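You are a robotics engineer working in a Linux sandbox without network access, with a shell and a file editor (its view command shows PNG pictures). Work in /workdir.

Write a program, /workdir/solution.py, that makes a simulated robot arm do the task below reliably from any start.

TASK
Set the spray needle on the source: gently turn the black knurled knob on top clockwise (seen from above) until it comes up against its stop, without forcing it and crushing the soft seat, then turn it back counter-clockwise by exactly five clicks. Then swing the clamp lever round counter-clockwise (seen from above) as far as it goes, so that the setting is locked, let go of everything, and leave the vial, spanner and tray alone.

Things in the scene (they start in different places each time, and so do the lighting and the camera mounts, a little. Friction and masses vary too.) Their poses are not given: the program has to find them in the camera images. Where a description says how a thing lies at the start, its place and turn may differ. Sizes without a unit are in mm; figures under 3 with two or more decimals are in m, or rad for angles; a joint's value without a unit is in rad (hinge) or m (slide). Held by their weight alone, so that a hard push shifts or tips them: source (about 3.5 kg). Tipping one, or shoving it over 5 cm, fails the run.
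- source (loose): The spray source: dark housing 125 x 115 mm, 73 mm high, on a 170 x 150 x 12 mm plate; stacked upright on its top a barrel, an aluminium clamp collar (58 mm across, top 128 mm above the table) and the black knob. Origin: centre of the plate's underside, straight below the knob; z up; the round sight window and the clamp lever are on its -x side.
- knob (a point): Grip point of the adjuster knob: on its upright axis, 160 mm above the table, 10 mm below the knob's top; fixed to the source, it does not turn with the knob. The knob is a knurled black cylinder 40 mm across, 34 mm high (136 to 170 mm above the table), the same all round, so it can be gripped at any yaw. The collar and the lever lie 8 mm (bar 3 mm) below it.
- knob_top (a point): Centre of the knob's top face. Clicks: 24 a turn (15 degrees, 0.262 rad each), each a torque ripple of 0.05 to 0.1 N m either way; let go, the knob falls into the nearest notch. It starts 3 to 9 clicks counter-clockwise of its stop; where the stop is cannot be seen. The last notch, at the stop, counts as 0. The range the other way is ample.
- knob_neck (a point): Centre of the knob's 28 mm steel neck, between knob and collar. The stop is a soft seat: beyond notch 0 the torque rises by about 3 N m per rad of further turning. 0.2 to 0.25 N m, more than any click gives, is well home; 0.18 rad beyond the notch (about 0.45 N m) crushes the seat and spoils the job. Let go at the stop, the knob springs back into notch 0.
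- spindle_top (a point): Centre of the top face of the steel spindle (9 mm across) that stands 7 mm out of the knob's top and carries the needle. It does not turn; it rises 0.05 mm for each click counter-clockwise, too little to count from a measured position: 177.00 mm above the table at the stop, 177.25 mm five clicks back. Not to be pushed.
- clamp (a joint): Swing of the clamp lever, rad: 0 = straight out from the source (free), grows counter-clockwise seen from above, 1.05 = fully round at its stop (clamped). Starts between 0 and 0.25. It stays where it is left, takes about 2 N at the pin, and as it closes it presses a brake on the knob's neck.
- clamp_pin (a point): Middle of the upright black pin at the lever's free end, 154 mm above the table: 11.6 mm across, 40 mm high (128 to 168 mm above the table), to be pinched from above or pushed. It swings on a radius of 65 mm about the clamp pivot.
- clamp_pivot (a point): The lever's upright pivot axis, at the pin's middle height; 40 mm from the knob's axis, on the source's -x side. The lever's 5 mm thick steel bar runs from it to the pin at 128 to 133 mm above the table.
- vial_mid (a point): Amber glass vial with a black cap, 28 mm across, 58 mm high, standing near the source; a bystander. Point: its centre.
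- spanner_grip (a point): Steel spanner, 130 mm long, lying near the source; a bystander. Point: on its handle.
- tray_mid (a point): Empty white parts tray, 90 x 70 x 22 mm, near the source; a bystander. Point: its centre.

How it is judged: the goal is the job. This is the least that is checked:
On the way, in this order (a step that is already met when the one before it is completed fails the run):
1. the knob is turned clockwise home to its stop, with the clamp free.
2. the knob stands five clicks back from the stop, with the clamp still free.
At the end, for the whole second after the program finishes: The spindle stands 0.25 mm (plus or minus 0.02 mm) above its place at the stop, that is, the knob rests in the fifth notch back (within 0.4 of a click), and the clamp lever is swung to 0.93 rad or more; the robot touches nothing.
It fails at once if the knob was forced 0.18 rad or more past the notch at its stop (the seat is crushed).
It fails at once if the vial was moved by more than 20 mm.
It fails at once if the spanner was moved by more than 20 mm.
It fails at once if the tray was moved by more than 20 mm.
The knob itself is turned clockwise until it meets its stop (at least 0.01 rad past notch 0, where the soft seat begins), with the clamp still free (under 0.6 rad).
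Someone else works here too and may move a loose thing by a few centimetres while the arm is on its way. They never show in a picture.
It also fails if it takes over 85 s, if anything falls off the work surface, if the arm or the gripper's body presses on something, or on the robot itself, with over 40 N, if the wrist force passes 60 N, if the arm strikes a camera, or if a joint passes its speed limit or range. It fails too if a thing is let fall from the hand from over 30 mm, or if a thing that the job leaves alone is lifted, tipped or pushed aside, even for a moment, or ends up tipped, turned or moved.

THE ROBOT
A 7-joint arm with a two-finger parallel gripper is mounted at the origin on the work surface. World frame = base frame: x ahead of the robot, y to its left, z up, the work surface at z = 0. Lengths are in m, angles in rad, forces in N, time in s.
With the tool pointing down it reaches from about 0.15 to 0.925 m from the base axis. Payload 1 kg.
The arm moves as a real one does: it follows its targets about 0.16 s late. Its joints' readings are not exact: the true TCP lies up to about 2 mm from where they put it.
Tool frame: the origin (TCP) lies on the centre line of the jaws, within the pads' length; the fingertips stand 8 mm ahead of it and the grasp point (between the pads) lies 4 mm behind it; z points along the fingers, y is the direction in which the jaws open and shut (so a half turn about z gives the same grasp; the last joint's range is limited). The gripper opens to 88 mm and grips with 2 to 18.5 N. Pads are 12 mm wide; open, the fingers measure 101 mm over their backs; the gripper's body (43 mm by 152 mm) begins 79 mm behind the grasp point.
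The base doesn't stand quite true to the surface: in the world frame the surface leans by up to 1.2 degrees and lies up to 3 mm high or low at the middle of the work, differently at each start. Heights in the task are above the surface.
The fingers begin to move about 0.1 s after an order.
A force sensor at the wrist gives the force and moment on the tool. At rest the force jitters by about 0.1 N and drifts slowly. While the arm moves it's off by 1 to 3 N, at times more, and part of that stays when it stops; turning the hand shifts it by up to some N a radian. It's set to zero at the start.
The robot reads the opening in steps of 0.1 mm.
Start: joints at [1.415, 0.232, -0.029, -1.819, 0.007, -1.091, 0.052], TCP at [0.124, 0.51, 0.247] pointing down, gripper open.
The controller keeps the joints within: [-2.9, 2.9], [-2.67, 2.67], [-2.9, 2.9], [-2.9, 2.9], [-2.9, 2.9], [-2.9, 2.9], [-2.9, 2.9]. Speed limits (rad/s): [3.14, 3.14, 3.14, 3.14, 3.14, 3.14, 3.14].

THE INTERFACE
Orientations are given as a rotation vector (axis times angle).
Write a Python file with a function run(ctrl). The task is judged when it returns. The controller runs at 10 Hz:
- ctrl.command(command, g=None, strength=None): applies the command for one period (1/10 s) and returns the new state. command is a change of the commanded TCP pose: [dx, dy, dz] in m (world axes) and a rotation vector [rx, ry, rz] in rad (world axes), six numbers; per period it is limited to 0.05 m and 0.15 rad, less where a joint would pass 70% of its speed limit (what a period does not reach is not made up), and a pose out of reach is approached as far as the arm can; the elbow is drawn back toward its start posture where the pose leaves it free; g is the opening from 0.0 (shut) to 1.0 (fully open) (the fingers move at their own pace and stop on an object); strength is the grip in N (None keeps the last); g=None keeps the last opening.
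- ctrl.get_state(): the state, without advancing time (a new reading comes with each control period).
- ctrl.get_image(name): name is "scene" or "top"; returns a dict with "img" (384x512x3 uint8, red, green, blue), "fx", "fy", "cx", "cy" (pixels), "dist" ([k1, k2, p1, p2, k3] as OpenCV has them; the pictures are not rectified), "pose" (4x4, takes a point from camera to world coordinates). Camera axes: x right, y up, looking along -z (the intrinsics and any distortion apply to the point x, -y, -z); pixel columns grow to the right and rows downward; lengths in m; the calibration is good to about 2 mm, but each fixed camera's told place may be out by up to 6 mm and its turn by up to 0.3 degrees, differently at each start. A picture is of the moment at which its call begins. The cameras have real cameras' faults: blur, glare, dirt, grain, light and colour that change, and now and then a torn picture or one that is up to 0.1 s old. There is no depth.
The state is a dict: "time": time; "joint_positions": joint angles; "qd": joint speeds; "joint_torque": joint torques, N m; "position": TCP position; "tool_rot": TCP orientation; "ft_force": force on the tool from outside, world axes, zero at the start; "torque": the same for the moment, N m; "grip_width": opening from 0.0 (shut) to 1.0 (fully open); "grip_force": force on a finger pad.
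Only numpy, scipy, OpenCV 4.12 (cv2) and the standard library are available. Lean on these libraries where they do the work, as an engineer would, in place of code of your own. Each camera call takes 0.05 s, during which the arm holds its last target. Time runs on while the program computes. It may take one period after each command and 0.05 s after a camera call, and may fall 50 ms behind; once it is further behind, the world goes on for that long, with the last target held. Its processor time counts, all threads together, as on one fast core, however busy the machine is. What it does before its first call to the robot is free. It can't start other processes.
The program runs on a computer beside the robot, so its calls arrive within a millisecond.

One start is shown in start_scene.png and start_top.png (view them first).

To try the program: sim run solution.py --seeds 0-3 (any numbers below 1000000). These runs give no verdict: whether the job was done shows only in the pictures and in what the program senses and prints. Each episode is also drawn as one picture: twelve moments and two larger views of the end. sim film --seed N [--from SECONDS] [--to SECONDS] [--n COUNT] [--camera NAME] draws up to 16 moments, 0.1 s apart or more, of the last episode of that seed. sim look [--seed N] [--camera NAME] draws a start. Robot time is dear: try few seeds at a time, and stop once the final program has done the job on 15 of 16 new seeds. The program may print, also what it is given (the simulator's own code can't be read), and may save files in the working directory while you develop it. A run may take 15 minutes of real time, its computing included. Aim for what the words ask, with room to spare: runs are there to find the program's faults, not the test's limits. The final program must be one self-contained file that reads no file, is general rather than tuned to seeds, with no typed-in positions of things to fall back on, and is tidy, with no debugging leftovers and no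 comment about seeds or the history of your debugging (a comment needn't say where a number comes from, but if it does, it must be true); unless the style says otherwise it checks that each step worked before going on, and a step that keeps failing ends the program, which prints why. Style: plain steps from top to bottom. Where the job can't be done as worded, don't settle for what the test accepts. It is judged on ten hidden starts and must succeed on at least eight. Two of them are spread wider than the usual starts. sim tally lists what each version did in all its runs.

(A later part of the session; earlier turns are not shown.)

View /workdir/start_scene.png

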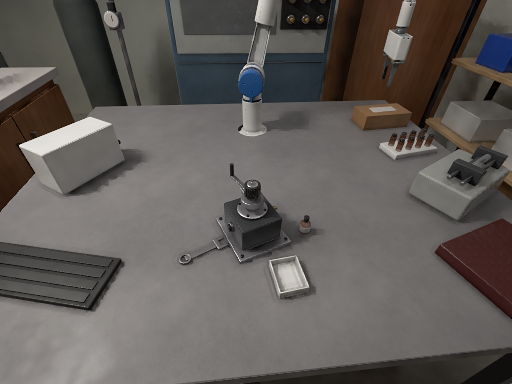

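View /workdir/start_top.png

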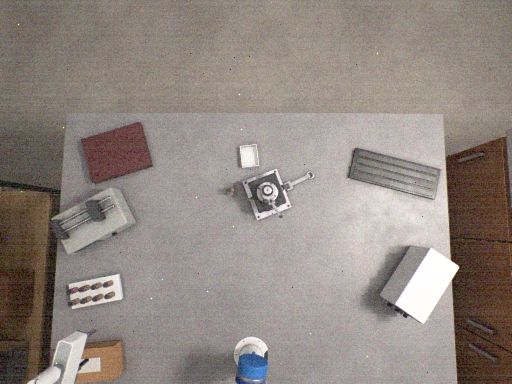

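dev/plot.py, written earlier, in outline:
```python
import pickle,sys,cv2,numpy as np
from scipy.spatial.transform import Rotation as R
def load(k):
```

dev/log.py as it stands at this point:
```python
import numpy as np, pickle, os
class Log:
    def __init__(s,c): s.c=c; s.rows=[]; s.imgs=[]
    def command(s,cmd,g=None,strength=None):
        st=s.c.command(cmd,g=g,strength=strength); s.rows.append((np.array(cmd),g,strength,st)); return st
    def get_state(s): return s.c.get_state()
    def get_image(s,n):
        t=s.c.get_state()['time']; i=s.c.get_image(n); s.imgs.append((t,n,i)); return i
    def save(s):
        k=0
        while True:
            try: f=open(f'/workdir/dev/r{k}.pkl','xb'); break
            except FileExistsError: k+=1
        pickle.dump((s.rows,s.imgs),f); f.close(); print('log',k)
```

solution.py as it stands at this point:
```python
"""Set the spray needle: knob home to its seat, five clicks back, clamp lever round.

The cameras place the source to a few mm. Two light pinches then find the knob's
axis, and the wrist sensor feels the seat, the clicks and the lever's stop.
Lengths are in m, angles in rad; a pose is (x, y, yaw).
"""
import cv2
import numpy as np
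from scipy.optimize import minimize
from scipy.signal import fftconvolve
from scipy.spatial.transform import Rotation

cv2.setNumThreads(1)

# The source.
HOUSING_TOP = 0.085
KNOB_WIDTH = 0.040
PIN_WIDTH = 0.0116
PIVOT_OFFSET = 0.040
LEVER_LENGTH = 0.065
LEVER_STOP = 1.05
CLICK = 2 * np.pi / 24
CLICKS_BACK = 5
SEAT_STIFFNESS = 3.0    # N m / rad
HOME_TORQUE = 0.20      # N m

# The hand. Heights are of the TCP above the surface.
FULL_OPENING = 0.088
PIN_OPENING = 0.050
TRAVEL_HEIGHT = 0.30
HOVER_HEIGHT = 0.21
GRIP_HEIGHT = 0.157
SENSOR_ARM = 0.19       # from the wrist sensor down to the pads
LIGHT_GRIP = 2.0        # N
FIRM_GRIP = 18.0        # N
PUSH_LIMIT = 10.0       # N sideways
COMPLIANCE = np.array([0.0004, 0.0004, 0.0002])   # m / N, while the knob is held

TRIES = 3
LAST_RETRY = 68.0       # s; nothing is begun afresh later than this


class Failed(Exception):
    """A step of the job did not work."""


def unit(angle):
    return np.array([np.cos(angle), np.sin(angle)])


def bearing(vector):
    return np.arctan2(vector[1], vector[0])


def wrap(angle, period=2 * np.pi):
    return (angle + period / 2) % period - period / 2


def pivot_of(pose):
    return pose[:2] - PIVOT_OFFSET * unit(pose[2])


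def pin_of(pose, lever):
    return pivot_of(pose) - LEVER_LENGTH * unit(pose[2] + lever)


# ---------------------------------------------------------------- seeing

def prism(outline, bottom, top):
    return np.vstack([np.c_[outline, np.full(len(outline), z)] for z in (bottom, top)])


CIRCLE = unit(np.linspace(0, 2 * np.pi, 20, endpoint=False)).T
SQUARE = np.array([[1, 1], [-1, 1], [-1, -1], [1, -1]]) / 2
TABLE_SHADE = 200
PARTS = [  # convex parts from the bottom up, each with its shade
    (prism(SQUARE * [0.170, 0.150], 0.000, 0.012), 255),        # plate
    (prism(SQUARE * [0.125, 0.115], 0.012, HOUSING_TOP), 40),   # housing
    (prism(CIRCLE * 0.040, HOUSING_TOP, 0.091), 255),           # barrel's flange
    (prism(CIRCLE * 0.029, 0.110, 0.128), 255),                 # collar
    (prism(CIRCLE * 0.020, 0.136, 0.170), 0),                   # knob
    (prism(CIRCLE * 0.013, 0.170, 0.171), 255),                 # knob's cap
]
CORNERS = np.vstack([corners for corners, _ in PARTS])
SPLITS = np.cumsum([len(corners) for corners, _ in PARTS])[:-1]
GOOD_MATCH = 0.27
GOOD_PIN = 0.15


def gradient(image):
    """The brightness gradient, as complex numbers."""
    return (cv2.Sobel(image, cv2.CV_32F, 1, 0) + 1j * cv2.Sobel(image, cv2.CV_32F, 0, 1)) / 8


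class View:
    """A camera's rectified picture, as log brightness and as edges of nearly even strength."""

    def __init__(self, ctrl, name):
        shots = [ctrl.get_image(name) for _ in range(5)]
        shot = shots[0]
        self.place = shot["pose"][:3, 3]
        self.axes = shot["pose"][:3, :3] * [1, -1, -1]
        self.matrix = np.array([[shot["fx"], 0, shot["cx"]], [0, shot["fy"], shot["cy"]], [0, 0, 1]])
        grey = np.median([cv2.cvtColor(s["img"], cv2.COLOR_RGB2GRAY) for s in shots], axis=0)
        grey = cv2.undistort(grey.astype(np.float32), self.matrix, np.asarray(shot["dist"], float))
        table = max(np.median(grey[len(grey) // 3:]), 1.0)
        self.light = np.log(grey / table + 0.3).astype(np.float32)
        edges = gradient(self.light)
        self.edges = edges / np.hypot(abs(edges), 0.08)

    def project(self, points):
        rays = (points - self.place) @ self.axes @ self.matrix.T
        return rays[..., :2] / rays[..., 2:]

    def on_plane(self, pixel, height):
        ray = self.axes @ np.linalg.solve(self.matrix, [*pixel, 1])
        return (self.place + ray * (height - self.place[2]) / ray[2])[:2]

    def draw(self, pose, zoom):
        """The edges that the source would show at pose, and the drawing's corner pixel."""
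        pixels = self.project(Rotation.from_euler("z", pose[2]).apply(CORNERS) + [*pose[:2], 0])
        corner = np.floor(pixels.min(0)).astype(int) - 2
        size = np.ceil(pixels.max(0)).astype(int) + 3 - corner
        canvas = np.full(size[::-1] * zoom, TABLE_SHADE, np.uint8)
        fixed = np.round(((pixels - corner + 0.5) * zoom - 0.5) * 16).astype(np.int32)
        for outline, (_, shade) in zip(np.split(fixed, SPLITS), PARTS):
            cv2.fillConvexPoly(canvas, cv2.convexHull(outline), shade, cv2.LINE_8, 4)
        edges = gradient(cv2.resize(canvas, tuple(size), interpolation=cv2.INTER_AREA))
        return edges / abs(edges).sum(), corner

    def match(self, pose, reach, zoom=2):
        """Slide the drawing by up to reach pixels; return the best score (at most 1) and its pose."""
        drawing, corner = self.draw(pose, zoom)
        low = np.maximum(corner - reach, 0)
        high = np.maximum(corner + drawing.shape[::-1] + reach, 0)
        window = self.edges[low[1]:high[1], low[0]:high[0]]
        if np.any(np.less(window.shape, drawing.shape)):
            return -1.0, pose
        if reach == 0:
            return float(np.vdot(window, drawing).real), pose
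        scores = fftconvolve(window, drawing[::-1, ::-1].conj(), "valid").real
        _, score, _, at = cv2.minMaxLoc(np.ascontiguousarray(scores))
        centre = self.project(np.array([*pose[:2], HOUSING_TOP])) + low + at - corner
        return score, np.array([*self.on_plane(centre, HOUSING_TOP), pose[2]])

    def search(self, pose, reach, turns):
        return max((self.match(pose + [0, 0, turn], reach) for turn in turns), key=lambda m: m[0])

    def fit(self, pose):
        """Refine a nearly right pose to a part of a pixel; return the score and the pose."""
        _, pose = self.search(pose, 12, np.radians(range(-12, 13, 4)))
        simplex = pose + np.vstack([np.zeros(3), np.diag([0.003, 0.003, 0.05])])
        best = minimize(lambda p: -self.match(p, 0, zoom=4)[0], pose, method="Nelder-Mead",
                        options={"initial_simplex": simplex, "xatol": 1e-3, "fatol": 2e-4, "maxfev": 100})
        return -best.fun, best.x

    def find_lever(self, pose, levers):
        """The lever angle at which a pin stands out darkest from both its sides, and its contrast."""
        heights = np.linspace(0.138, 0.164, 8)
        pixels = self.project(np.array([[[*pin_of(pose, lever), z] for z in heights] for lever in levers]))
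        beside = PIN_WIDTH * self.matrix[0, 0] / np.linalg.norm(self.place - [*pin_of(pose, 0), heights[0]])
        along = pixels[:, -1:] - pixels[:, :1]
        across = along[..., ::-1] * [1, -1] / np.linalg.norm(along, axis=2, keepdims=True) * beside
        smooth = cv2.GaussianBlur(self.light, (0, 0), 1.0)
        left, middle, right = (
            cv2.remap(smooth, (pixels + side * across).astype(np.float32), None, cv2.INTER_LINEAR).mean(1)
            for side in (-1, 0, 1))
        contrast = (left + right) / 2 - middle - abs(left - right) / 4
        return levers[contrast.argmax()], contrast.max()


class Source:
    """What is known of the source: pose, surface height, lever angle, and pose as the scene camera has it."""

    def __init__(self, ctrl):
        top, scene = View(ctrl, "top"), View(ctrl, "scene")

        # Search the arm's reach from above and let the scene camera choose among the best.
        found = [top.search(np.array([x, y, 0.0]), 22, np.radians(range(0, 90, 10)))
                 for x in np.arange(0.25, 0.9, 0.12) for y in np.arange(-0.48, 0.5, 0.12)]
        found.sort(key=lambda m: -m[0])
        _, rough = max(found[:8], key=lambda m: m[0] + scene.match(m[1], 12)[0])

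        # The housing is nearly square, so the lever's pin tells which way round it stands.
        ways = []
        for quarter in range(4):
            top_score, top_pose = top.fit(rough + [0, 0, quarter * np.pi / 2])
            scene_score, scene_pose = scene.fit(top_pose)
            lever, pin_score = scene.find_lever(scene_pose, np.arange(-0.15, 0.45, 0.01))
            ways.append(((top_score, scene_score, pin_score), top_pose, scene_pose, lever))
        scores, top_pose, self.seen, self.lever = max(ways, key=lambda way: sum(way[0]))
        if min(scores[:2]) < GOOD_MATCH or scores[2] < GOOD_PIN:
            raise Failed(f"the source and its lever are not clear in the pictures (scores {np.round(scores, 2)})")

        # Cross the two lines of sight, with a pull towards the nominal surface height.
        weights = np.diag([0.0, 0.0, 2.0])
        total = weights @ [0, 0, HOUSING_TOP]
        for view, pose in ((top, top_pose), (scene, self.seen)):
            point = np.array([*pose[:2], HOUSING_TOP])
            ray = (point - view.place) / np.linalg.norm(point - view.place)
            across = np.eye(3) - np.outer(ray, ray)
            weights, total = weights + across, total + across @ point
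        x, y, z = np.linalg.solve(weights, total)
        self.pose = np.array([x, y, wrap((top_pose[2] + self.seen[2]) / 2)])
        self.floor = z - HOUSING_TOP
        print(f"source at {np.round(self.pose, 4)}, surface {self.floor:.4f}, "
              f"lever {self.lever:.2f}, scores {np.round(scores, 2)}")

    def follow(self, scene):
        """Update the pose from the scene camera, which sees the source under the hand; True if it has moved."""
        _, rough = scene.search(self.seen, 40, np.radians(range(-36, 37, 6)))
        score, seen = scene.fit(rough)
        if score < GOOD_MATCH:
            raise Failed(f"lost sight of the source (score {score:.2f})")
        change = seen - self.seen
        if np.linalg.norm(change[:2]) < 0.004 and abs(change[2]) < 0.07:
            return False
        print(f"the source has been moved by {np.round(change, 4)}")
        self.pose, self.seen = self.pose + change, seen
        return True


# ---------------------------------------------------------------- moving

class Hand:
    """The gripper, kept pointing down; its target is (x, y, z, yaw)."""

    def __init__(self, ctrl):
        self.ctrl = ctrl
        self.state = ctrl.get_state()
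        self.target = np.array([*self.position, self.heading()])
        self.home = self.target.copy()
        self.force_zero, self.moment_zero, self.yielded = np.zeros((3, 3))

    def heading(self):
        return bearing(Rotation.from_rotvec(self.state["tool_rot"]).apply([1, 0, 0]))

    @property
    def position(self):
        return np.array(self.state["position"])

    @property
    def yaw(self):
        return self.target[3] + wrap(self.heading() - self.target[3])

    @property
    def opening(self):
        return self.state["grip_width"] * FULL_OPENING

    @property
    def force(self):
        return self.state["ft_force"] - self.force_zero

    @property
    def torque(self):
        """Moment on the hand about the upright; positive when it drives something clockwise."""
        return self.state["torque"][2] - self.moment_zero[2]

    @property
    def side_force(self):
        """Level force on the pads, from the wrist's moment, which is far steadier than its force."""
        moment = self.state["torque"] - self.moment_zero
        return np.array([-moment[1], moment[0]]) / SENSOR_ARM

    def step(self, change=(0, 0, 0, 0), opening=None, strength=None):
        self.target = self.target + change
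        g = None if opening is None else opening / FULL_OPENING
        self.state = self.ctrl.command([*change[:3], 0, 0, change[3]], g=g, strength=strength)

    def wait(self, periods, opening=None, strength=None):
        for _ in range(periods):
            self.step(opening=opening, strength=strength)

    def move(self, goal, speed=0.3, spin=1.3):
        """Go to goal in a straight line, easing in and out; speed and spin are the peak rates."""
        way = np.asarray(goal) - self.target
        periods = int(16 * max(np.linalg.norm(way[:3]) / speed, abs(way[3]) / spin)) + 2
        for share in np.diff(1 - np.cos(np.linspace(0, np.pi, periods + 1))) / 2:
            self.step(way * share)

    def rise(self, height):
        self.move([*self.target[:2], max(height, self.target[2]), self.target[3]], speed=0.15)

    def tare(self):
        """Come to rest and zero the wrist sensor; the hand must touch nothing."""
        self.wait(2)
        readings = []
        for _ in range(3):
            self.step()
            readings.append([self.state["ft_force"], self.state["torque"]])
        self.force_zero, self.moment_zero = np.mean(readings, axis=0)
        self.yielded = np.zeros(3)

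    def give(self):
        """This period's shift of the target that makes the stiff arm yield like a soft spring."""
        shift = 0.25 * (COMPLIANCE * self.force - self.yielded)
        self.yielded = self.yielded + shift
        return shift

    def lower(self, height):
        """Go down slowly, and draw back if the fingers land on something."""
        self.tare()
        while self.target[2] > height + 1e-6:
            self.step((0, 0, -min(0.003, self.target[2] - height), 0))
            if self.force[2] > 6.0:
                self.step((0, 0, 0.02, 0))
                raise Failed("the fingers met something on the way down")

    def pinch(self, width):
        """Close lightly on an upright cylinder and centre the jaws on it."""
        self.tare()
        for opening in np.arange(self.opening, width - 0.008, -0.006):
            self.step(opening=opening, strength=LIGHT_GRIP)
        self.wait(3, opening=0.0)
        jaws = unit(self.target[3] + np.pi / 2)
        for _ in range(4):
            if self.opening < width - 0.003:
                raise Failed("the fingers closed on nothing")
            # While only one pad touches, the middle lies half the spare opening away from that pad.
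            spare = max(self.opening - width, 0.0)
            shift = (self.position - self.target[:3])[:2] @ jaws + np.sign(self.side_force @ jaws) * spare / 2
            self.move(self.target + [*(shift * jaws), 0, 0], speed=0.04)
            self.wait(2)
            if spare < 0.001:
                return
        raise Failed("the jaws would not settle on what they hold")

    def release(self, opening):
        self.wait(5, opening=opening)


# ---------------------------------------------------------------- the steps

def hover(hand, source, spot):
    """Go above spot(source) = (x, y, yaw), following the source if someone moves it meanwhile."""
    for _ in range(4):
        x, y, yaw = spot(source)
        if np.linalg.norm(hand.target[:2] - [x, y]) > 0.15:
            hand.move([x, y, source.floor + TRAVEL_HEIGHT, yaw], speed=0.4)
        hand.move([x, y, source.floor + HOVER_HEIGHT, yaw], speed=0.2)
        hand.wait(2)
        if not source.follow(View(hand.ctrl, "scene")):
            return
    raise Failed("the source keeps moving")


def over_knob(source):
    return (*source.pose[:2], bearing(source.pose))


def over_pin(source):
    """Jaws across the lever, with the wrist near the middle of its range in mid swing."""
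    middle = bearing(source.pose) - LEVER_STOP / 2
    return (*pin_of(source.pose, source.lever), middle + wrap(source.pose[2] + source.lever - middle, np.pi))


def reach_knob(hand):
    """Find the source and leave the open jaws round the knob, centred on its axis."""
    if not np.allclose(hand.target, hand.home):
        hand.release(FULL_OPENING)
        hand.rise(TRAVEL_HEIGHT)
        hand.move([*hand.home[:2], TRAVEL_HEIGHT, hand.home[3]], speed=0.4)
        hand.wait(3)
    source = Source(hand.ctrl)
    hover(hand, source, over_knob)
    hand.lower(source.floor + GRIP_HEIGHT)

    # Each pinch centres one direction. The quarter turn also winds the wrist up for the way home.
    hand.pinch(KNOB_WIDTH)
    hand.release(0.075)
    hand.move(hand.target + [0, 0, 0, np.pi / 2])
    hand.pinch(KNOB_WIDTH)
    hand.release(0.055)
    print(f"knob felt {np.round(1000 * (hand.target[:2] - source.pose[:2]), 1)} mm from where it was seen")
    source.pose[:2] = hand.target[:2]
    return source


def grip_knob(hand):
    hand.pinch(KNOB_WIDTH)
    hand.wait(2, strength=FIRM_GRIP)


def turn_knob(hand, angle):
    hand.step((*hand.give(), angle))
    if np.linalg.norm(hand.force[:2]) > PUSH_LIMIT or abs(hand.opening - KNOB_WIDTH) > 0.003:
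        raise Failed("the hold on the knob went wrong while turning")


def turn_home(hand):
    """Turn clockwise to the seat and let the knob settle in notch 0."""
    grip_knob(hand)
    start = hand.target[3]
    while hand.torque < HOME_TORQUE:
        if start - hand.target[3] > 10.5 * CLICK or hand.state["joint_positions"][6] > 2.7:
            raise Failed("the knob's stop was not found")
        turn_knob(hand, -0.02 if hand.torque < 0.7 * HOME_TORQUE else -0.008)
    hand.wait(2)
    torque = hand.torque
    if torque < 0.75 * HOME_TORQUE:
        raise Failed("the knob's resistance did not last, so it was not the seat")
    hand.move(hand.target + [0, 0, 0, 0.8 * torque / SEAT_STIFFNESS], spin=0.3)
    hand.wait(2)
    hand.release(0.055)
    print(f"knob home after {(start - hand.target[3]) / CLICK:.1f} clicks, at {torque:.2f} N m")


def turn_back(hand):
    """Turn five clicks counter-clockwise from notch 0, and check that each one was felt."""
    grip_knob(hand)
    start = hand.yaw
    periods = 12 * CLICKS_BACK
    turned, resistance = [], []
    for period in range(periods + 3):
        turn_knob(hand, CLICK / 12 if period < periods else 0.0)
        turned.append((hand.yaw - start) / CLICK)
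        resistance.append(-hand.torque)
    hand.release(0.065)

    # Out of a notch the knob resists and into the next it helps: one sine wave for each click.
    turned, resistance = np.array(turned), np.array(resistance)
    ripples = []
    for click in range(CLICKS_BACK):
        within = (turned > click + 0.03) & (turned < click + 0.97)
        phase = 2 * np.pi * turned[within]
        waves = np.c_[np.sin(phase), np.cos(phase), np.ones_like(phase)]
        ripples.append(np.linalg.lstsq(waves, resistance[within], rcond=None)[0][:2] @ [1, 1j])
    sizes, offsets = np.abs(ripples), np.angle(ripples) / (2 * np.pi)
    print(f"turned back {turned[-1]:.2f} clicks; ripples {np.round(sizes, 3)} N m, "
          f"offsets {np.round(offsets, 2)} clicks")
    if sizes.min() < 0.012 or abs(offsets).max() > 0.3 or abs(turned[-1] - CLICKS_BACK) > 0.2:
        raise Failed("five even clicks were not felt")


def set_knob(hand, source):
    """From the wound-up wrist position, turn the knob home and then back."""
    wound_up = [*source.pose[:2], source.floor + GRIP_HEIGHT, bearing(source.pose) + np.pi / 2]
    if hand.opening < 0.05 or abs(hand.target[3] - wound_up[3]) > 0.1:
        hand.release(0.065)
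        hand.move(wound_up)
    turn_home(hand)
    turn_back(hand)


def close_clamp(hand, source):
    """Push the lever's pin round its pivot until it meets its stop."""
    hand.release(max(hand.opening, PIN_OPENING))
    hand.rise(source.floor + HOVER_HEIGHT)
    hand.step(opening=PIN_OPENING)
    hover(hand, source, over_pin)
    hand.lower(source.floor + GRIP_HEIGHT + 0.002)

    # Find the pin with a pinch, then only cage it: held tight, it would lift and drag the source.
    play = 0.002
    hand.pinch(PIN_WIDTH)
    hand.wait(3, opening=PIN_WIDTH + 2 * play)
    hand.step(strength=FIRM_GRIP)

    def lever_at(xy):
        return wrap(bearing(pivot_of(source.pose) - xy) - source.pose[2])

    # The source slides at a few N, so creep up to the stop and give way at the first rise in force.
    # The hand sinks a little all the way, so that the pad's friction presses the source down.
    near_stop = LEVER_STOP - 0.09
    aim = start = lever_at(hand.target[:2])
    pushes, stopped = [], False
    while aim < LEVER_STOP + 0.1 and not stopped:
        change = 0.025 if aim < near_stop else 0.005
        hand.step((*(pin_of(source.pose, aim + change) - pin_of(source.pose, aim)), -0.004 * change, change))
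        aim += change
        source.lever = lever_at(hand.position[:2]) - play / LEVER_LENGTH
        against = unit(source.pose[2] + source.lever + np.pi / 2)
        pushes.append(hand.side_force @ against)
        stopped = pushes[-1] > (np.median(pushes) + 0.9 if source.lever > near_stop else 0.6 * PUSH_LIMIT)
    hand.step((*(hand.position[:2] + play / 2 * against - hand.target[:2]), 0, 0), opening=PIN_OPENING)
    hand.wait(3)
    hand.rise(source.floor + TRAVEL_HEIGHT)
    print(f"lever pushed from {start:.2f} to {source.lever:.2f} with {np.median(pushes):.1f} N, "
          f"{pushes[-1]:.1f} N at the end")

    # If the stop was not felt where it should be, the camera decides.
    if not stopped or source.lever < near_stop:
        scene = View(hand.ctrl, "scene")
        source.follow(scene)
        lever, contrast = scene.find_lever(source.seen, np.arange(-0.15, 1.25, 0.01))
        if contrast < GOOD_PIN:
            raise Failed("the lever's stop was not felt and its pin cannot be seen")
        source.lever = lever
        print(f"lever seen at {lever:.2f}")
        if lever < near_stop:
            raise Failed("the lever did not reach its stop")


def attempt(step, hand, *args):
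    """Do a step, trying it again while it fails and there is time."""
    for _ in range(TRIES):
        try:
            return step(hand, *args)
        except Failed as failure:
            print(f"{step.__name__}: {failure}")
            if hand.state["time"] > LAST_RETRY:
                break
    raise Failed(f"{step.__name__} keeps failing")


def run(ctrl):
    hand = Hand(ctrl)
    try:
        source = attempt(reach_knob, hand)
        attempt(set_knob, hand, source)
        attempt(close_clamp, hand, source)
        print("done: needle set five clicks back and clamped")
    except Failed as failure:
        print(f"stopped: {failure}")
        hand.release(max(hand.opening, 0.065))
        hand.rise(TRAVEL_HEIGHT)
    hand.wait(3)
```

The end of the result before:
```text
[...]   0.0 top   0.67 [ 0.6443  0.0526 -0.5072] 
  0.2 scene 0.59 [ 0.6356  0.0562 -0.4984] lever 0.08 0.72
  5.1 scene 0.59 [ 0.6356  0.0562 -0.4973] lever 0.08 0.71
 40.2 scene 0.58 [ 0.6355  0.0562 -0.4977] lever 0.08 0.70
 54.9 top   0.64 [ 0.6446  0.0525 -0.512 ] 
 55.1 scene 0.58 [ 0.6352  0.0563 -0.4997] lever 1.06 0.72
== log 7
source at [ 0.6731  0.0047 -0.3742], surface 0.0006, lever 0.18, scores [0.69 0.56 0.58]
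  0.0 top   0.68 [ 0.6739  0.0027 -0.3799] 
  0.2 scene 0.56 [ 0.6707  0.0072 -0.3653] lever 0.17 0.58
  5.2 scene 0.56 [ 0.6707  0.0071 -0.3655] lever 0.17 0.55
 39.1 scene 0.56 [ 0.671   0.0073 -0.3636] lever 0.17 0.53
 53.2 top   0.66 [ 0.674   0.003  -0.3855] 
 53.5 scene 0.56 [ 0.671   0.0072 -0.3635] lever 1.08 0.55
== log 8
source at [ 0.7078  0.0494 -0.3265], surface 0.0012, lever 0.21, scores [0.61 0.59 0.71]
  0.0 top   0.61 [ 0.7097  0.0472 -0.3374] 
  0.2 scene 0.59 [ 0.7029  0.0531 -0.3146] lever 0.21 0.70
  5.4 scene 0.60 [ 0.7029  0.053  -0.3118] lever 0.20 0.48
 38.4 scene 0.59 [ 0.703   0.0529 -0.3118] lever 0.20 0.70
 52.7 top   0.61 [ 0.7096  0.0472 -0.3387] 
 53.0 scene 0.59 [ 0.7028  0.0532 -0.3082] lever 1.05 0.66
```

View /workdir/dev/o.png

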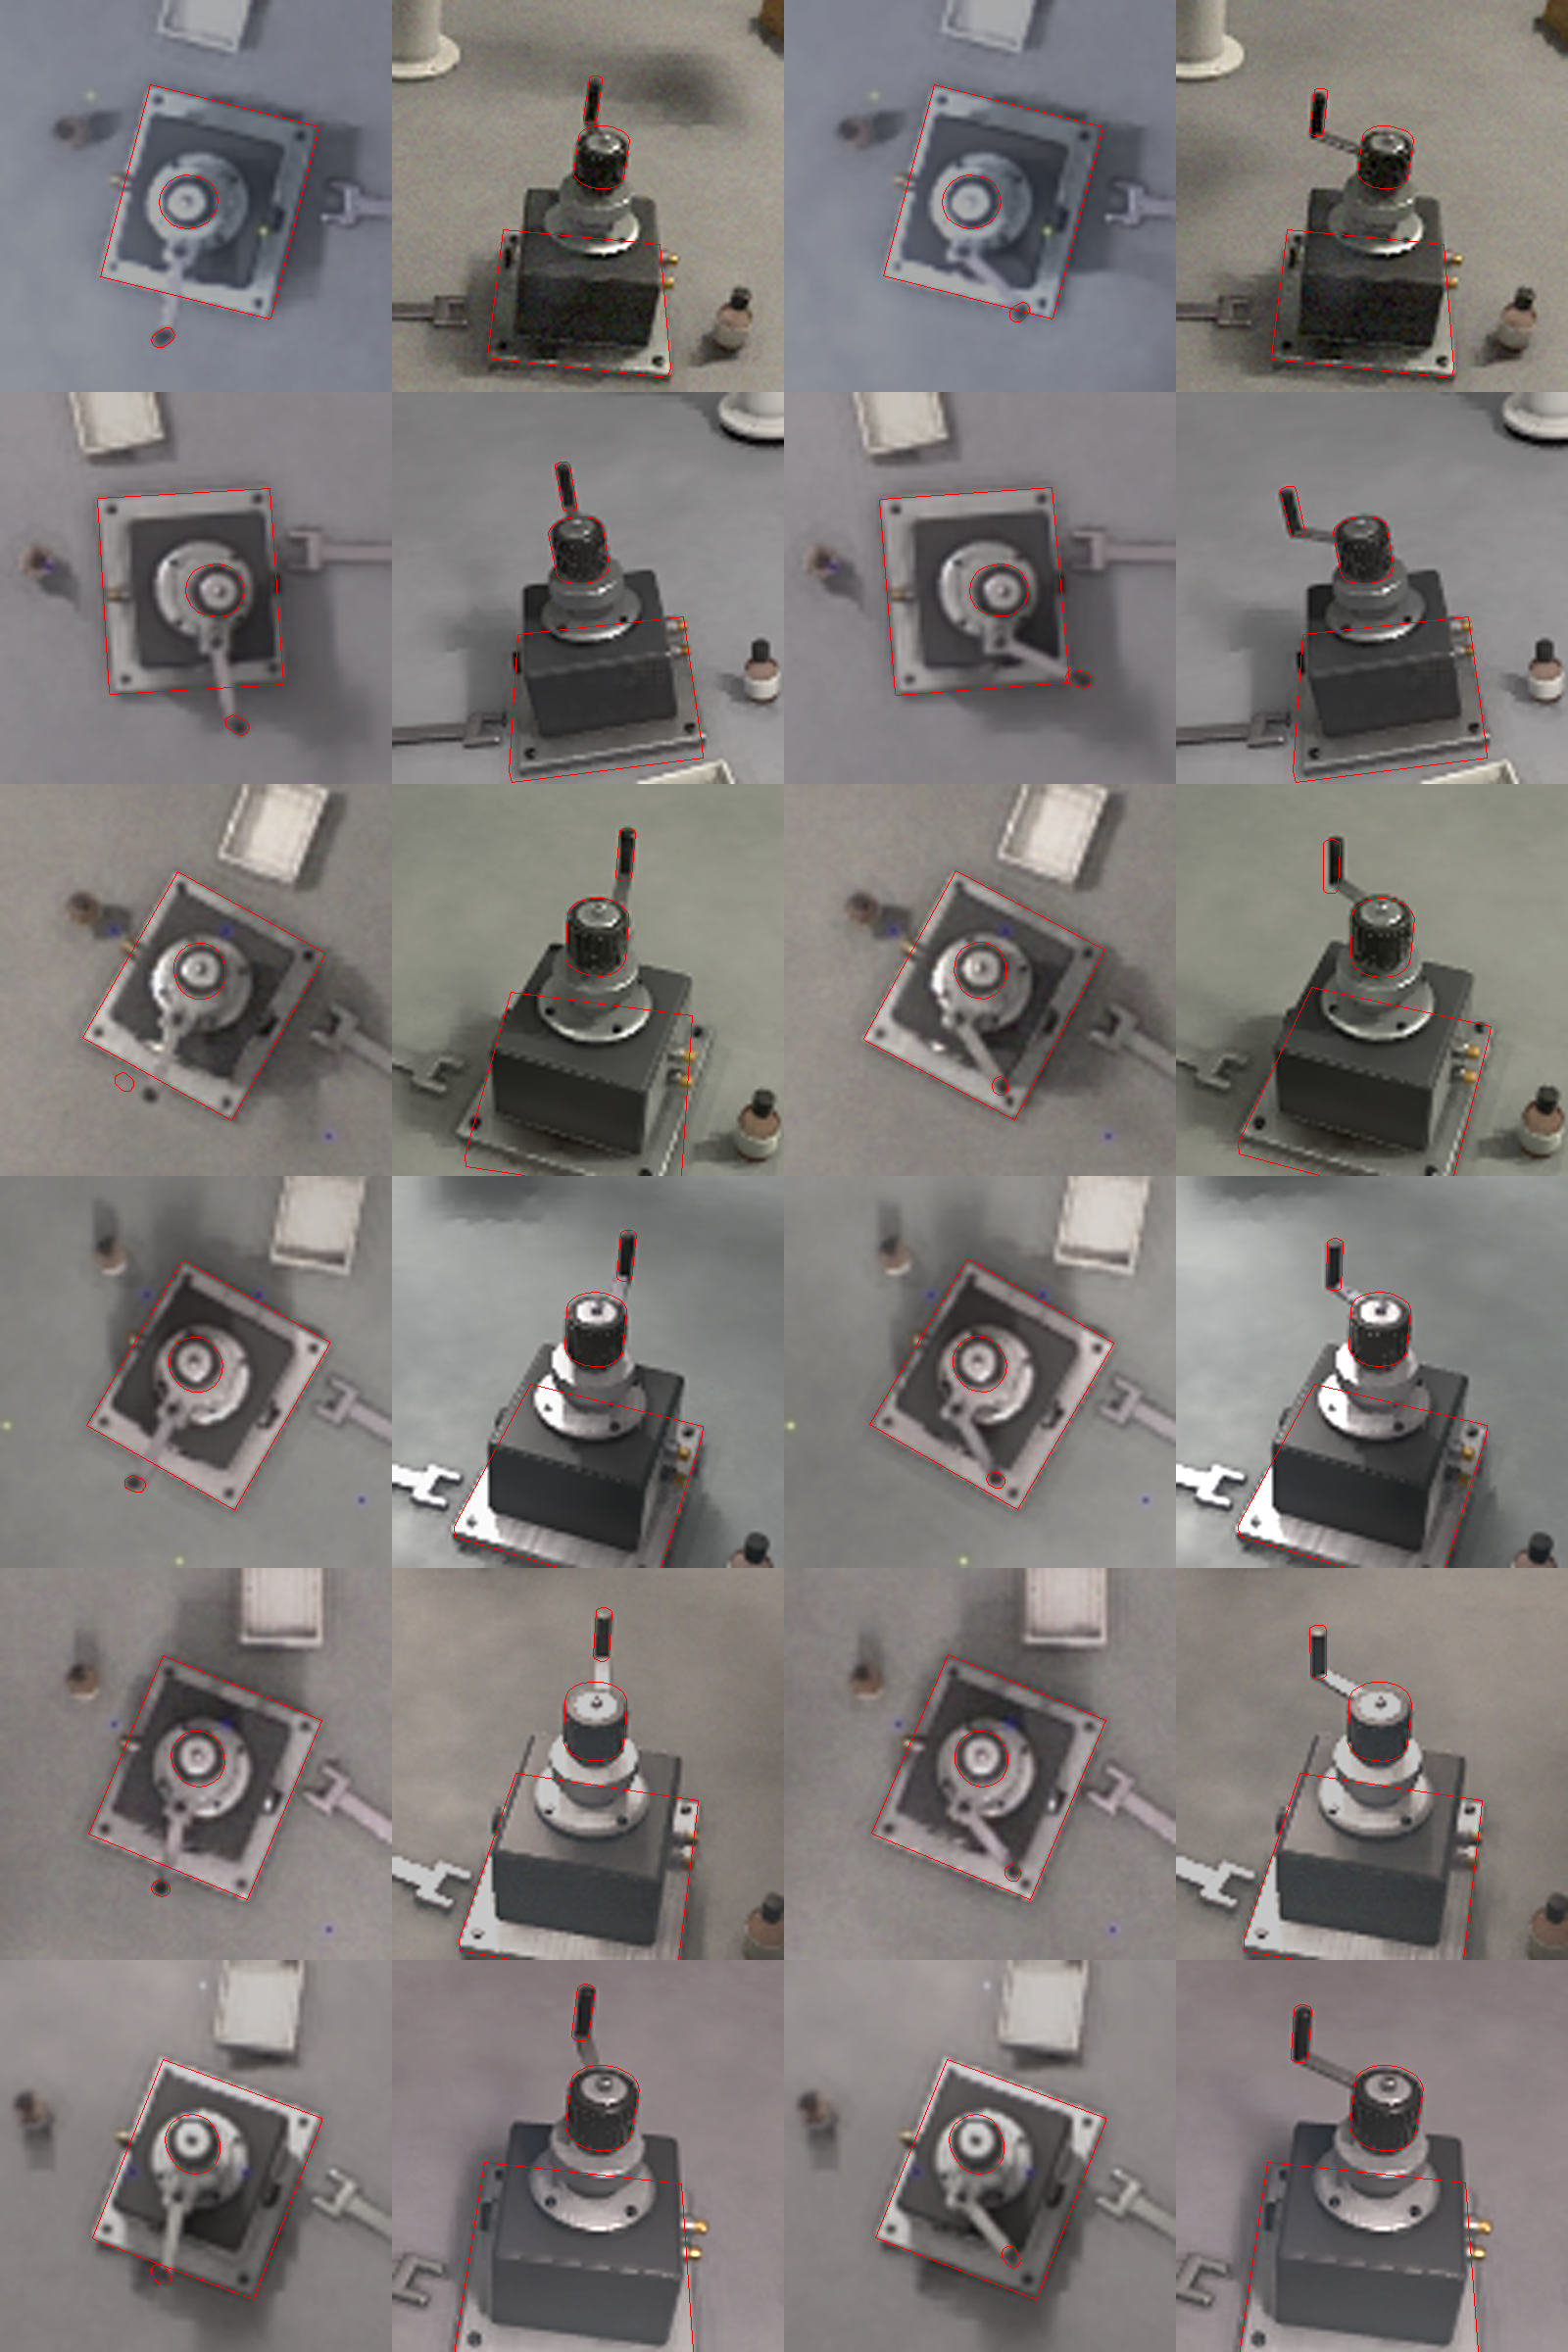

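```bash
cd /workdir; cat > dev/tq.py <<'E'
import sys; sys.path.insert(0,'dev')
from plot import *
ks=sys.argv[1:]; H=220; W=1500; im=np.full((H*len(ks),W,3),255,np.uint8)
for i,k in enumerate(ks):
    D,_=load(k); m=(D['grip_force']>10)&(abs(D['grip_width']*88-40)<3); idx=np.where(m)[0]; segs=np.split(idx,np.where(np.diff(idx)>1)[0]+1)
    y0=D['yaw'][segs[1][0]]
    X=lambda y:100+(y-y0)/.2618*140; Y=lambda t:H*i+H-70-t*500
    for c in range(10): cv2.line(im,(100+140*c,H*i),(100+140*c,H*i+H),(210,)*3)
    for t in(0,.1,.2): cv2.line(im,(0,int(Y(t))),(W,int(Y(t))),(210,)*3)
    for s,col in zip(segs,[(0,0,220),(220,0,0)]): cv2.polylines(im,[np.c_[X(D['yaw'][s]),Y(D['torque'][s,2])].astype(np.int32)],False,col,1,cv2.LINE_AA)
    cv2.putText(im,k,(5,H*i+20),0,.6,(0,0,0))
cv2.imwrite('dev/o.png',im)
E
python3 dev/tq.py 3 4 5 6 7 8
```

View /workdir/dev/o.png

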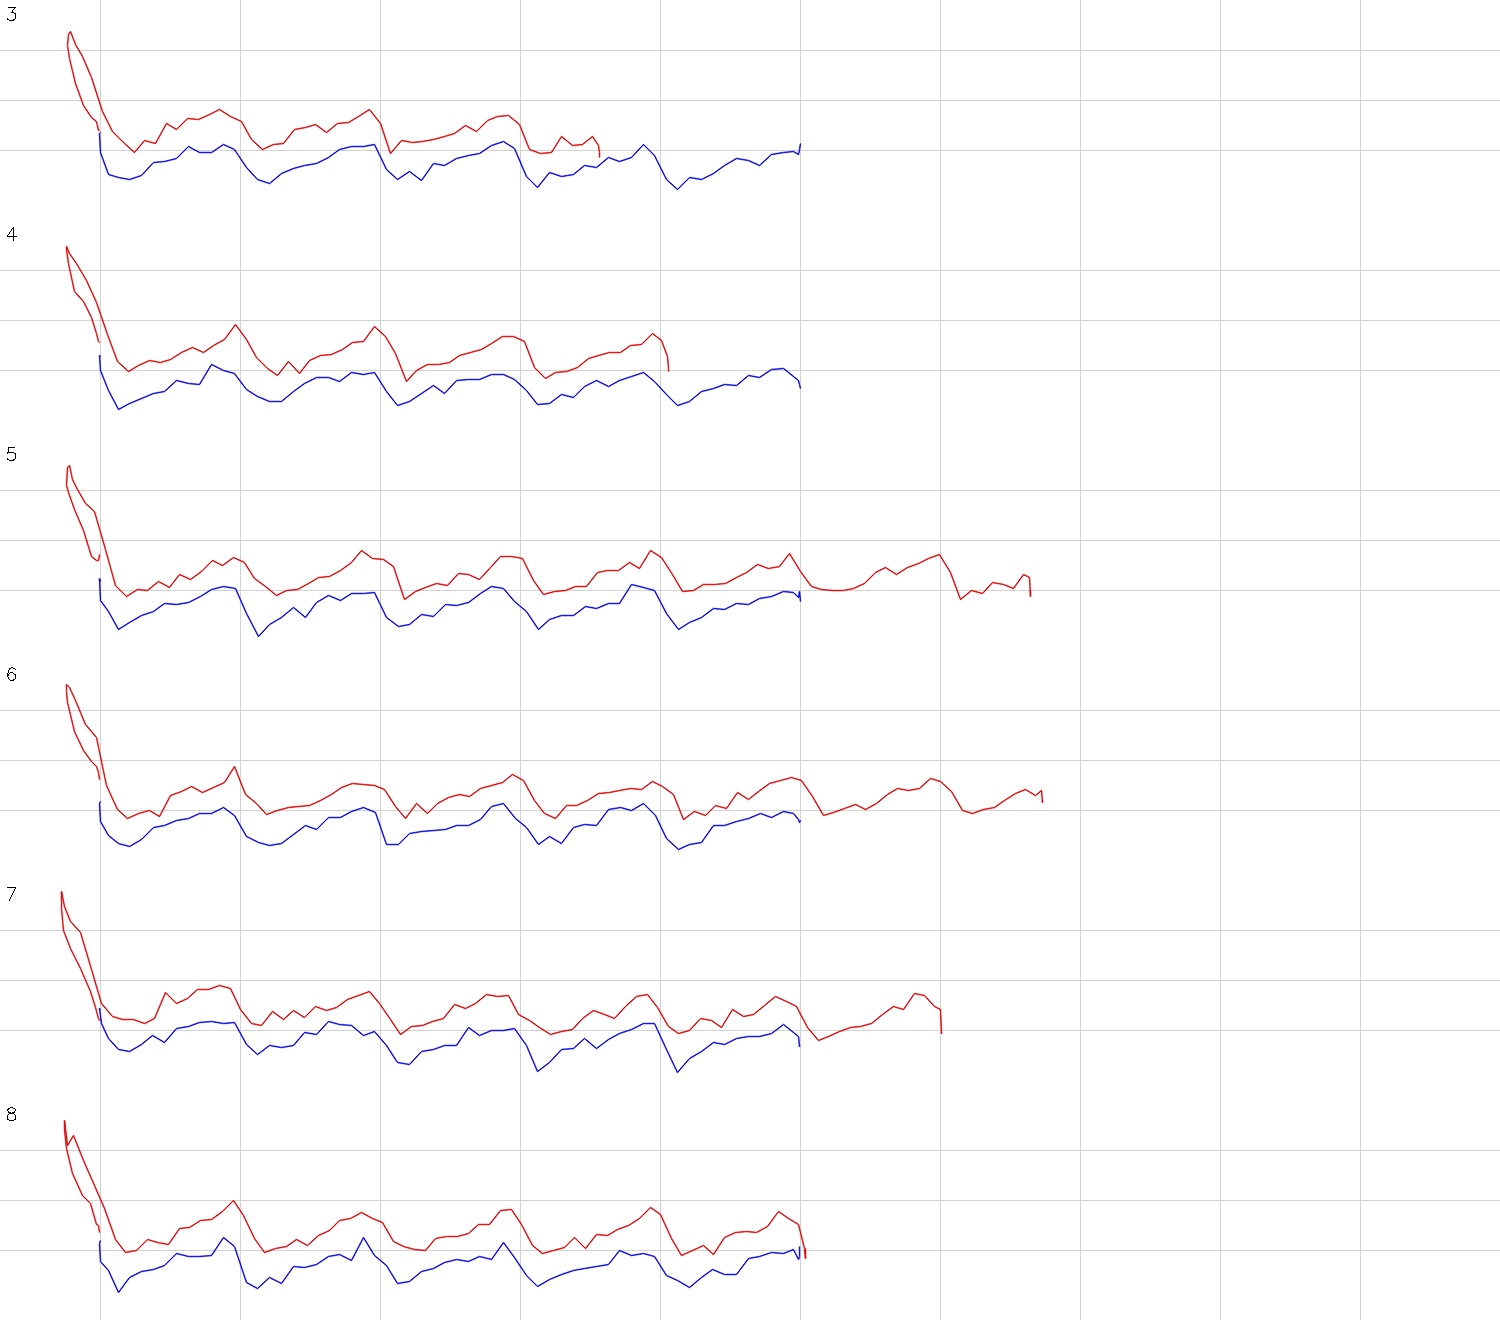

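```bash
cd /workdir; python3 - <<'E'
s=open('solution.py').read()
def rep(a,b):
    global s
    assert s.count(a)==1,a
    s=s.replace(a,b)
def between(a,b,new):
    global s
    s=s[:s.index(a)]+new+s[s.index(b):]
rep('''    (prism(CIRCLE * 0.020, 0.136''','''    (prism(SQUARE * [0.044, 0.012] - [0.046, 0], 0.128, 0.133), 255),   # root of the lever
    (prism(CIRCLE * 0.020, 0.136''')
import re
a=s.index('PARTS = ['); b=s.index('CORNERS =')
L=s[a:b].split('\n')
s=s[:a]+'\n'.join([L[0]]+[(l.split('#')[0].rstrip().ljust(72)+'# '+l.split('# ')[1]) if '#' in l else l for l in L[1:]])+s[b:]
rep("GOOD_MATCH = 0.27\nGOOD_PIN = 0.15\n","GOOD_TOP, GOOD_SCENE, GOOD_PIN = 0.3, 0.15, 0.2   # least scores that count as a sighting\n")
rep("PIN_OPENING = 0.050","PIN_OPENING = 0.060")
rep("LEVER_STOP = 1.05\n","LEVER_START = 0.125     # give or take 0.125\nLEVER_STOP = 1.05\n")
between("    def fit(self, pose)","    def find_lever",'''    def refine(self, pose, steps):
        """Refine x, y and, given a third step size, yaw to a part of a pixel; return the score and the pose."""
        free = len(steps)
        simplex = pose[:free] + np.vstack([np.zeros(free), np.diag(steps)])
        best = minimize(lambda p: -self.match(np.r_[p, pose[free:]], 0, zoom=4)[0], pose[:free], method="Nelder-Mead",
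                        options={"initial_simplex": simplex, "xatol": 5e-4, "fatol": 2e-4, "maxfev": 100})
        return -best.fun, np.r_[best.x, pose[free:]]

    def fit_pose(self, pose):
        return self.refine(self.search(pose, 8, np.radians(range(-12, 13, 4)))[1], [0.003, 0.003, 0.05])

    def fit_place(self, pose):
        return self.refine(self.match(pose, 14)[1], [0.003, 0.003])

''')
between("class Source:","# ---------------------------------------------------------------- moving",'''class Source:
    """What is known of the source."""

    def __init__(self):
        self.pose = None                # in the arm's frame; None while a fresh look is needed
        self.floor = 0.0                # height of the surface under it
        self.lever = LEVER_START
        self.correction = np.zeros(2)   # from where the knob is seen to where it is felt
        self.seen, self.seen_score = None, 0.0   # the scene camera's own fit

    def locate(self, ctrl):
        """Find the source with both cameras; the arm must be out of the way."""
        top, scene = View(ctrl, "top"), View(ctrl, "scene")

        # Search the arm's reach from above and let the scene camera choose among the best.
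        found = [top.search(np.array([x, y, 0.0]), 22, np.radians(range(0, 90, 10)))
                 for x in np.arange(0.25, 0.9, 0.12) for y in np.arange(-0.48, 0.5, 0.12)]
        found.sort(key=lambda m: -m[0])
        _, rough = max(found[:8], key=lambda m: m[0] + scene.match(m[1], 14)[0])

        # The housing is nearly square, so try it all four ways round. Only the top view tells yaw well.
        ways = []
        for quarter in range(4):
            top_score, top_pose = top.fit_pose(rough + [0, 0, quarter * np.pi / 2])
            scene_score, scene_pose = scene.fit_place(top_pose)
            lever, pin_score = scene.find_lever(scene_pose, self.lever + np.arange(-0.16, 0.165, 0.01))
            ways.append(([top_score, scene_score, pin_score], top_pose, scene_pose, lever))
        scores, top_pose, self.seen, lever = max(ways, key=lambda way: np.dot(way[0], [1, 1, 0.3]))
        if scores[0] < GOOD_TOP or scores[1] < GOOD_SCENE:
            raise Failed(f"the source is not clear in the pictures (scores {np.round(scores, 2)})")
        self.seen_score = scores[1]
        if scores[2] > GOOD_PIN:
            self.lever = lever

        # Cross the two lines of sight, with a pull towards the nominal surface height.
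        weights = np.diag([0.0, 0.0, 2.0])
        total = weights @ [0, 0, HOUSING_TOP]
        for view, pose in ((top, top_pose), (scene, self.seen)):
            point = np.array([*pose[:2], HOUSING_TOP])
            ray = (point - view.place) / np.linalg.norm(point - view.place)
            across = np.eye(3) - np.outer(ray, ray)
            weights, total = weights + across, total + across @ point
        centre = np.linalg.solve(weights, total)
        self.pose = np.array([*(centre[:2] + self.correction), wrap(top_pose[2])])
        self.floor = centre[2] - HOUSING_TOP
        print(f"source at {np.round(self.pose, 4)}, lever {self.lever:.2f}, scores {np.round(scores, 2)}")

    def still_there(self, ctrl):
        """Check with the scene camera, which sees the source under the hand."""
        score, seen = View(ctrl, "scene").fit_place(self.seen)
        return score > 0.6 * self.seen_score and np.linalg.norm(seen - self.seen) < 0.006


''')
between("def hover(","def over_knob",'''def clear_the_view(hand):
    """Go back over the start position, where the arm hides nothing."""
    if not np.allclose(hand.target[:2], hand.home[:2]):
        hand.rise(TRAVEL_HEIGHT)
        hand.move([*hand.home[:2], TRAVEL_HEIGHT, hand.home[3]], speed=0.5)


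def hover(hand, source, spot):
    """Go above spot(source) = (x, y, yaw), finding the source anew if someone moves it meanwhile."""
    for _ in range(TRIES):
        if source.pose is None:
            clear_the_view(hand)
            source.locate(hand.ctrl)
        x, y, yaw = spot(source)
        if np.linalg.norm(hand.target[:2] - [x, y]) > 0.15:
            hand.move([x, y, source.floor + TRAVEL_HEIGHT, yaw], speed=0.4)
        hand.move([x, y, source.floor + HOVER_HEIGHT, yaw], speed=0.2)
        hand.wait(2)
        if source.still_there(hand.ctrl):
            return
        print("the source has been moved")
        source.pose = None
    raise Failed("the source keeps moving")


''')
between("def reach_knob","    hover(hand, source, over_knob)",'''def reach_knob(hand, source):
    """Find the source and leave the open jaws round the knob, centred on its axis."""
    hand.release(FULL_OPENING)
    source.pose = None
''')
rep('''    print(f"knob felt {np.round(1000 * (hand.target[:2] - source.pose[:2]), 1)} mm from where it was seen")
    source.pose[:2] = hand.target[:2]
    return source
''','''    source.correction = hand.target[:2] - source.pose[:2]
    source.pose[:2] = hand.target[:2]
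    print(f"knob felt {np.round(1000 * source.correction, 1)} mm from where it was seen")
''')
rep('''        resistance.append(-hand.torque)
    hand.release(0.065)
''','''        resistance.append(-hand.torque)
''')
rep('''        raise Failed("five even clicks were not felt")
''','''        raise Failed("five even clicks were not felt")

    # Friction can hold the knob beside a notch, so put it where the ripple shows the notch to be.
    trim = (CLICKS_BACK - np.median(offsets) - turned[-1]) * CLICK
    for _ in range(3):
        turn_knob(hand, trim / 3)
    hand.wait(2)
    hand.release(0.065)
''')
rep('''        stopped = pushes[-1] > (np.median(pushes) + 0.9 if source.lever > near_stop else 0.6 * PUSH_LIMIT)''',
'''        stopped = pushes[-1] > (np.median(pushes) + 0.9 if aim - start > 0.4 else LEVER_PUSH_LIMIT)''')
rep("PUSH_LIMIT = 10.0       # N sideways\n","KNOB_PUSH_LIMIT = 8.0   # N sideways\nLEVER_PUSH_LIMIT = 4.0  # N\n")
rep("> PUSH_LIMIT or","> KNOB_PUSH_LIMIT or")
rep('''        scene = View(hand.ctrl, "scene")
        source.follow(scene)
        lever, contrast = scene.find_lever(''','''        lever, contrast = View(hand.ctrl, "scene").find_lever(''')
rep('''    hand.release(max(hand.opening, PIN_OPENING))
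    hand.rise(source.floor + HOVER_HEIGHT)
    hand.step(opening=PIN_OPENING)
''','''    hand.release(PIN_OPENING)
    hand.rise(source.floor + HOVER_HEIGHT)
''')
rep('''    hand.wait(2)
    hand.release(0.065)
''','''    hand.wait(2)
    hand.release(0.065)
''')
rep('''    def release(self, opening):
        self.wait(5, opening=opening)
''','''    def release(self, opening):
        """Open the jaws at least this wide."""
        if self.opening < opening - 0.002:
            self.wait(5, opening=opening)
''')
rep("hand.release(max(hand.opening, 0.065))","hand.release(0.065)")
rep("def attempt(step, hand, *args)","def attempt(step, hand, source)"); rep("return step(hand, *args)","return step(hand, source)")
rep('''    hand = Hand(ctrl)
    try:
        source = attempt(reach_knob, hand)
''','''    hand, source = Hand(ctrl), Source()
    try:
        attempt(reach_knob, hand, source)
''')
open('solution.py','w').write(s)
E
cat > dev/stress.py <<'E'
import sys,pickle,io,contextlib; sys.path.insert(0,'.')
from solution import *
np.set_printoptions(precision=4,suppress=True,linewidth=200)
rng=np.random.default_rng(0)
class Fake:
    def __init__(s,ims,f=None): s.ims=list(ims); s.f=f
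    def get_image(s,n):
        i=dict(s.ims.pop(0)[2])
        if s.f: i['img']=np.clip(s.f(i['img'].astype(np.float32)),0,255).astype(np.uint8)
        return i
F={'plain':None,'dark+noise':lambda a:a*.4+rng.normal(0,9,a.shape),'blur+haze':lambda a:cv2.GaussianBlur(a,(0,0),1.3)*.7+60}
for k in sys.argv[1:]:
    rows,imgs=pickle.load(open(f'dev/r{k}.pkl','rb')); print('== log',k)
    for n,f in F.items():
        s=Source(); print(f'{n:11s}',end='')
        try: s.locate(Fake(imgs[:10],f))
        except Failed as e: print(e); continue
        print('           ',[(round(sc/s.seen_score,2),round(float(np.linalg.norm(p-s.seen))*1e3,1)) for sc,p in (View(Fake(imgs[j:j+5],f),'').fit_place(s.seen) for j in (10,15))], 'flip',end=' ')
        t=View(Fake(imgs[:5],f),''); print([round(float(t.fit_pose(s.pose+[0,0,q*np.pi/2])[0]),2) for q in range(4)])
E
for k in "2 3" "4 5" "6 7" "8"; do python3 dev/stress.py $k > "dev/s_$k.txt" & done; wait; cat dev/s_*.txt | sed 's/np.float64//g'
```

```text
== log 2
plain      source at [0.5253 0.2006 0.5411], lever 0.12, scores [0.56 0.47 0.68]
            [((1.01), 1.0), ((1.02), 1.6)] flip [0.56, 0.4, 0.51, 0.4]
dark+noise source at [0.5257 0.2007 0.5424], lever 0.12, scores [0.56 0.47 0.71]
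            [((0.99), 0.0), ((1.01), 0.0)] flip [0.56, 0.4, 0.5, 0.4]
blur+haze  source at [0.5261 0.2011 0.5486], lever 0.11, scores [0.38 0.47 0.23]
            [((1.0), 0.1), ((1.01), 0.1)] flip [0.38, 0.28, 0.34, 0.28]
== log 3
plain      source at [ 0.5022  0.1038 -0.2645], lever 0.13, scores [0.63 0.49 0.69]
            [((1.01), 0.0), ((1.01), 0.0)] flip [0.63, 0.44, 0.61, 0.42]
dark+noise source at [ 0.5022  0.104  -0.2698], lever 0.15, scores [0.63 0.47 0.7 ]
            [((1.03), 0.0), ((1.03), 0.0)] flip [0.63, 0.44, 0.61, 0.43]
blur+haze  source at [ 0.503   0.1037 -0.2686], lever 0.13, scores [0.42 0.39 0.2 ]
            [((1.01), 0.0), ((1.0), 0.0)] flip [0.42, 0.3, 0.4, 0.29]
== log 4
plain      source at [ 0.501  -0.2002  0.0883], lever 0.13, scores [0.65 0.39 0.58]
            [((1.0), 0.0), ((0.99), 0.0)] flip [0.65, 0.47, 0.62, 0.46]
dark+noise source at [ 0.5006 -0.2003  0.0947], lever 0.13, scores [0.65 0.38 0.59]
            [((0.97), 0.4), ((1.01), 1.1)] flip [0.65, 0.44, 0.61, 0.44]
blur+haze  source at [ 0.5016 -0.2002  0.1008], lever 0.12, scores [0.44 0.31 0.2 ]
            [((0.99), 0.2), ((0.99), 0.5)] flip [0.44, 0.32, 0.4, 0.31]
== log 5
plain      source at [ 0.6658  0.0053 -0.482 ], lever 0.19, scores [0.68 0.33 0.82]
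            [((1.02), 0.0), ((1.03), 0.0)] flip [0.68, 0.45, 0.62, 0.44]
dark+noise source at [ 0.6653  0.0052 -0.4894], lever 0.20, scores [0.66 0.32 0.83]
            [((0.97), 1.0), ((1.07), 1.1)] flip [0.67, 0.45, 0.61, 0.44]
blur+haze  source at [ 0.6644  0.0063 -0.4767], lever 0.21, scores [0.42 0.29 0.28]
            [((0.99), 1.1), ((1.0), 1.9)] flip [0.42, 0.31, 0.39, 0.31]
== log 6
plain      source at [ 0.642   0.0536 -0.5168], lever 0.12, scores [0.69 0.58 0.72]
            [((1.01), 0.2), ((0.99), 0.0)] flip [0.69, 0.47, 0.64, 0.48]
dark+noise source at [ 0.6419  0.0536 -0.5181], lever 0.12, scores [0.68 0.56 0.73]
            [((1.02), 0.0), ((1.0), 0.0)] flip [0.68, 0.46, 0.63, 0.47]
blur+haze  source at [ 0.642   0.0535 -0.5165], lever 0.10, scores [0.49 0.51 0.24]
            [((1.0), 0.0), ((0.99), 0.1)] flip [0.48, 0.35, 0.46, 0.36]
== log 7
plain      source at [ 0.6731  0.0046 -0.3703], lever 0.19, scores [0.71 0.55 0.59]
            [((1.01), 0.4), ((1.01), 0.4)] flip [0.7, 0.48, 0.65, 0.49]
dark+noise source at [ 0.6729  0.0048 -0.3698], lever 0.19, scores [0.7  0.56 0.6 ]
            [((0.98), 0.0), ((1.0), 0.9)] flip [0.7, 0.49, 0.65, 0.48]
blur+haze  source at [ 0.6725  0.0049 -0.3627], lever 0.17, scores [0.46 0.47 0.23]
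            [((1.0), 0.0), ((1.03), 0.0)] flip [0.46, 0.34, 0.42, 0.35]
== log 8
plain      source at [ 0.7079  0.0493 -0.3136], lever 0.21, scores [0.62 0.59 0.71]
            [((1.02), 0.3), ((1.01), 0.1)] flip [0.62, 0.46, 0.58, 0.47]
dark+noise source at [ 0.7079  0.0494 -0.3246], lever 0.22, scores [0.61 0.57 0.72]
            [((1.01), 0.0), ((1.01), 0.0)] flip [0.62, 0.45, 0.58, 0.46]
blur+haze  source at [ 0.7079  0.0493 -0.3153], lever 0.21, scores [0.47 0.42 0.22]
            [((1.03), 0.1), ((0.99), 0.0)] flip [0.47, 0.36, 0.43, 0.36]
```

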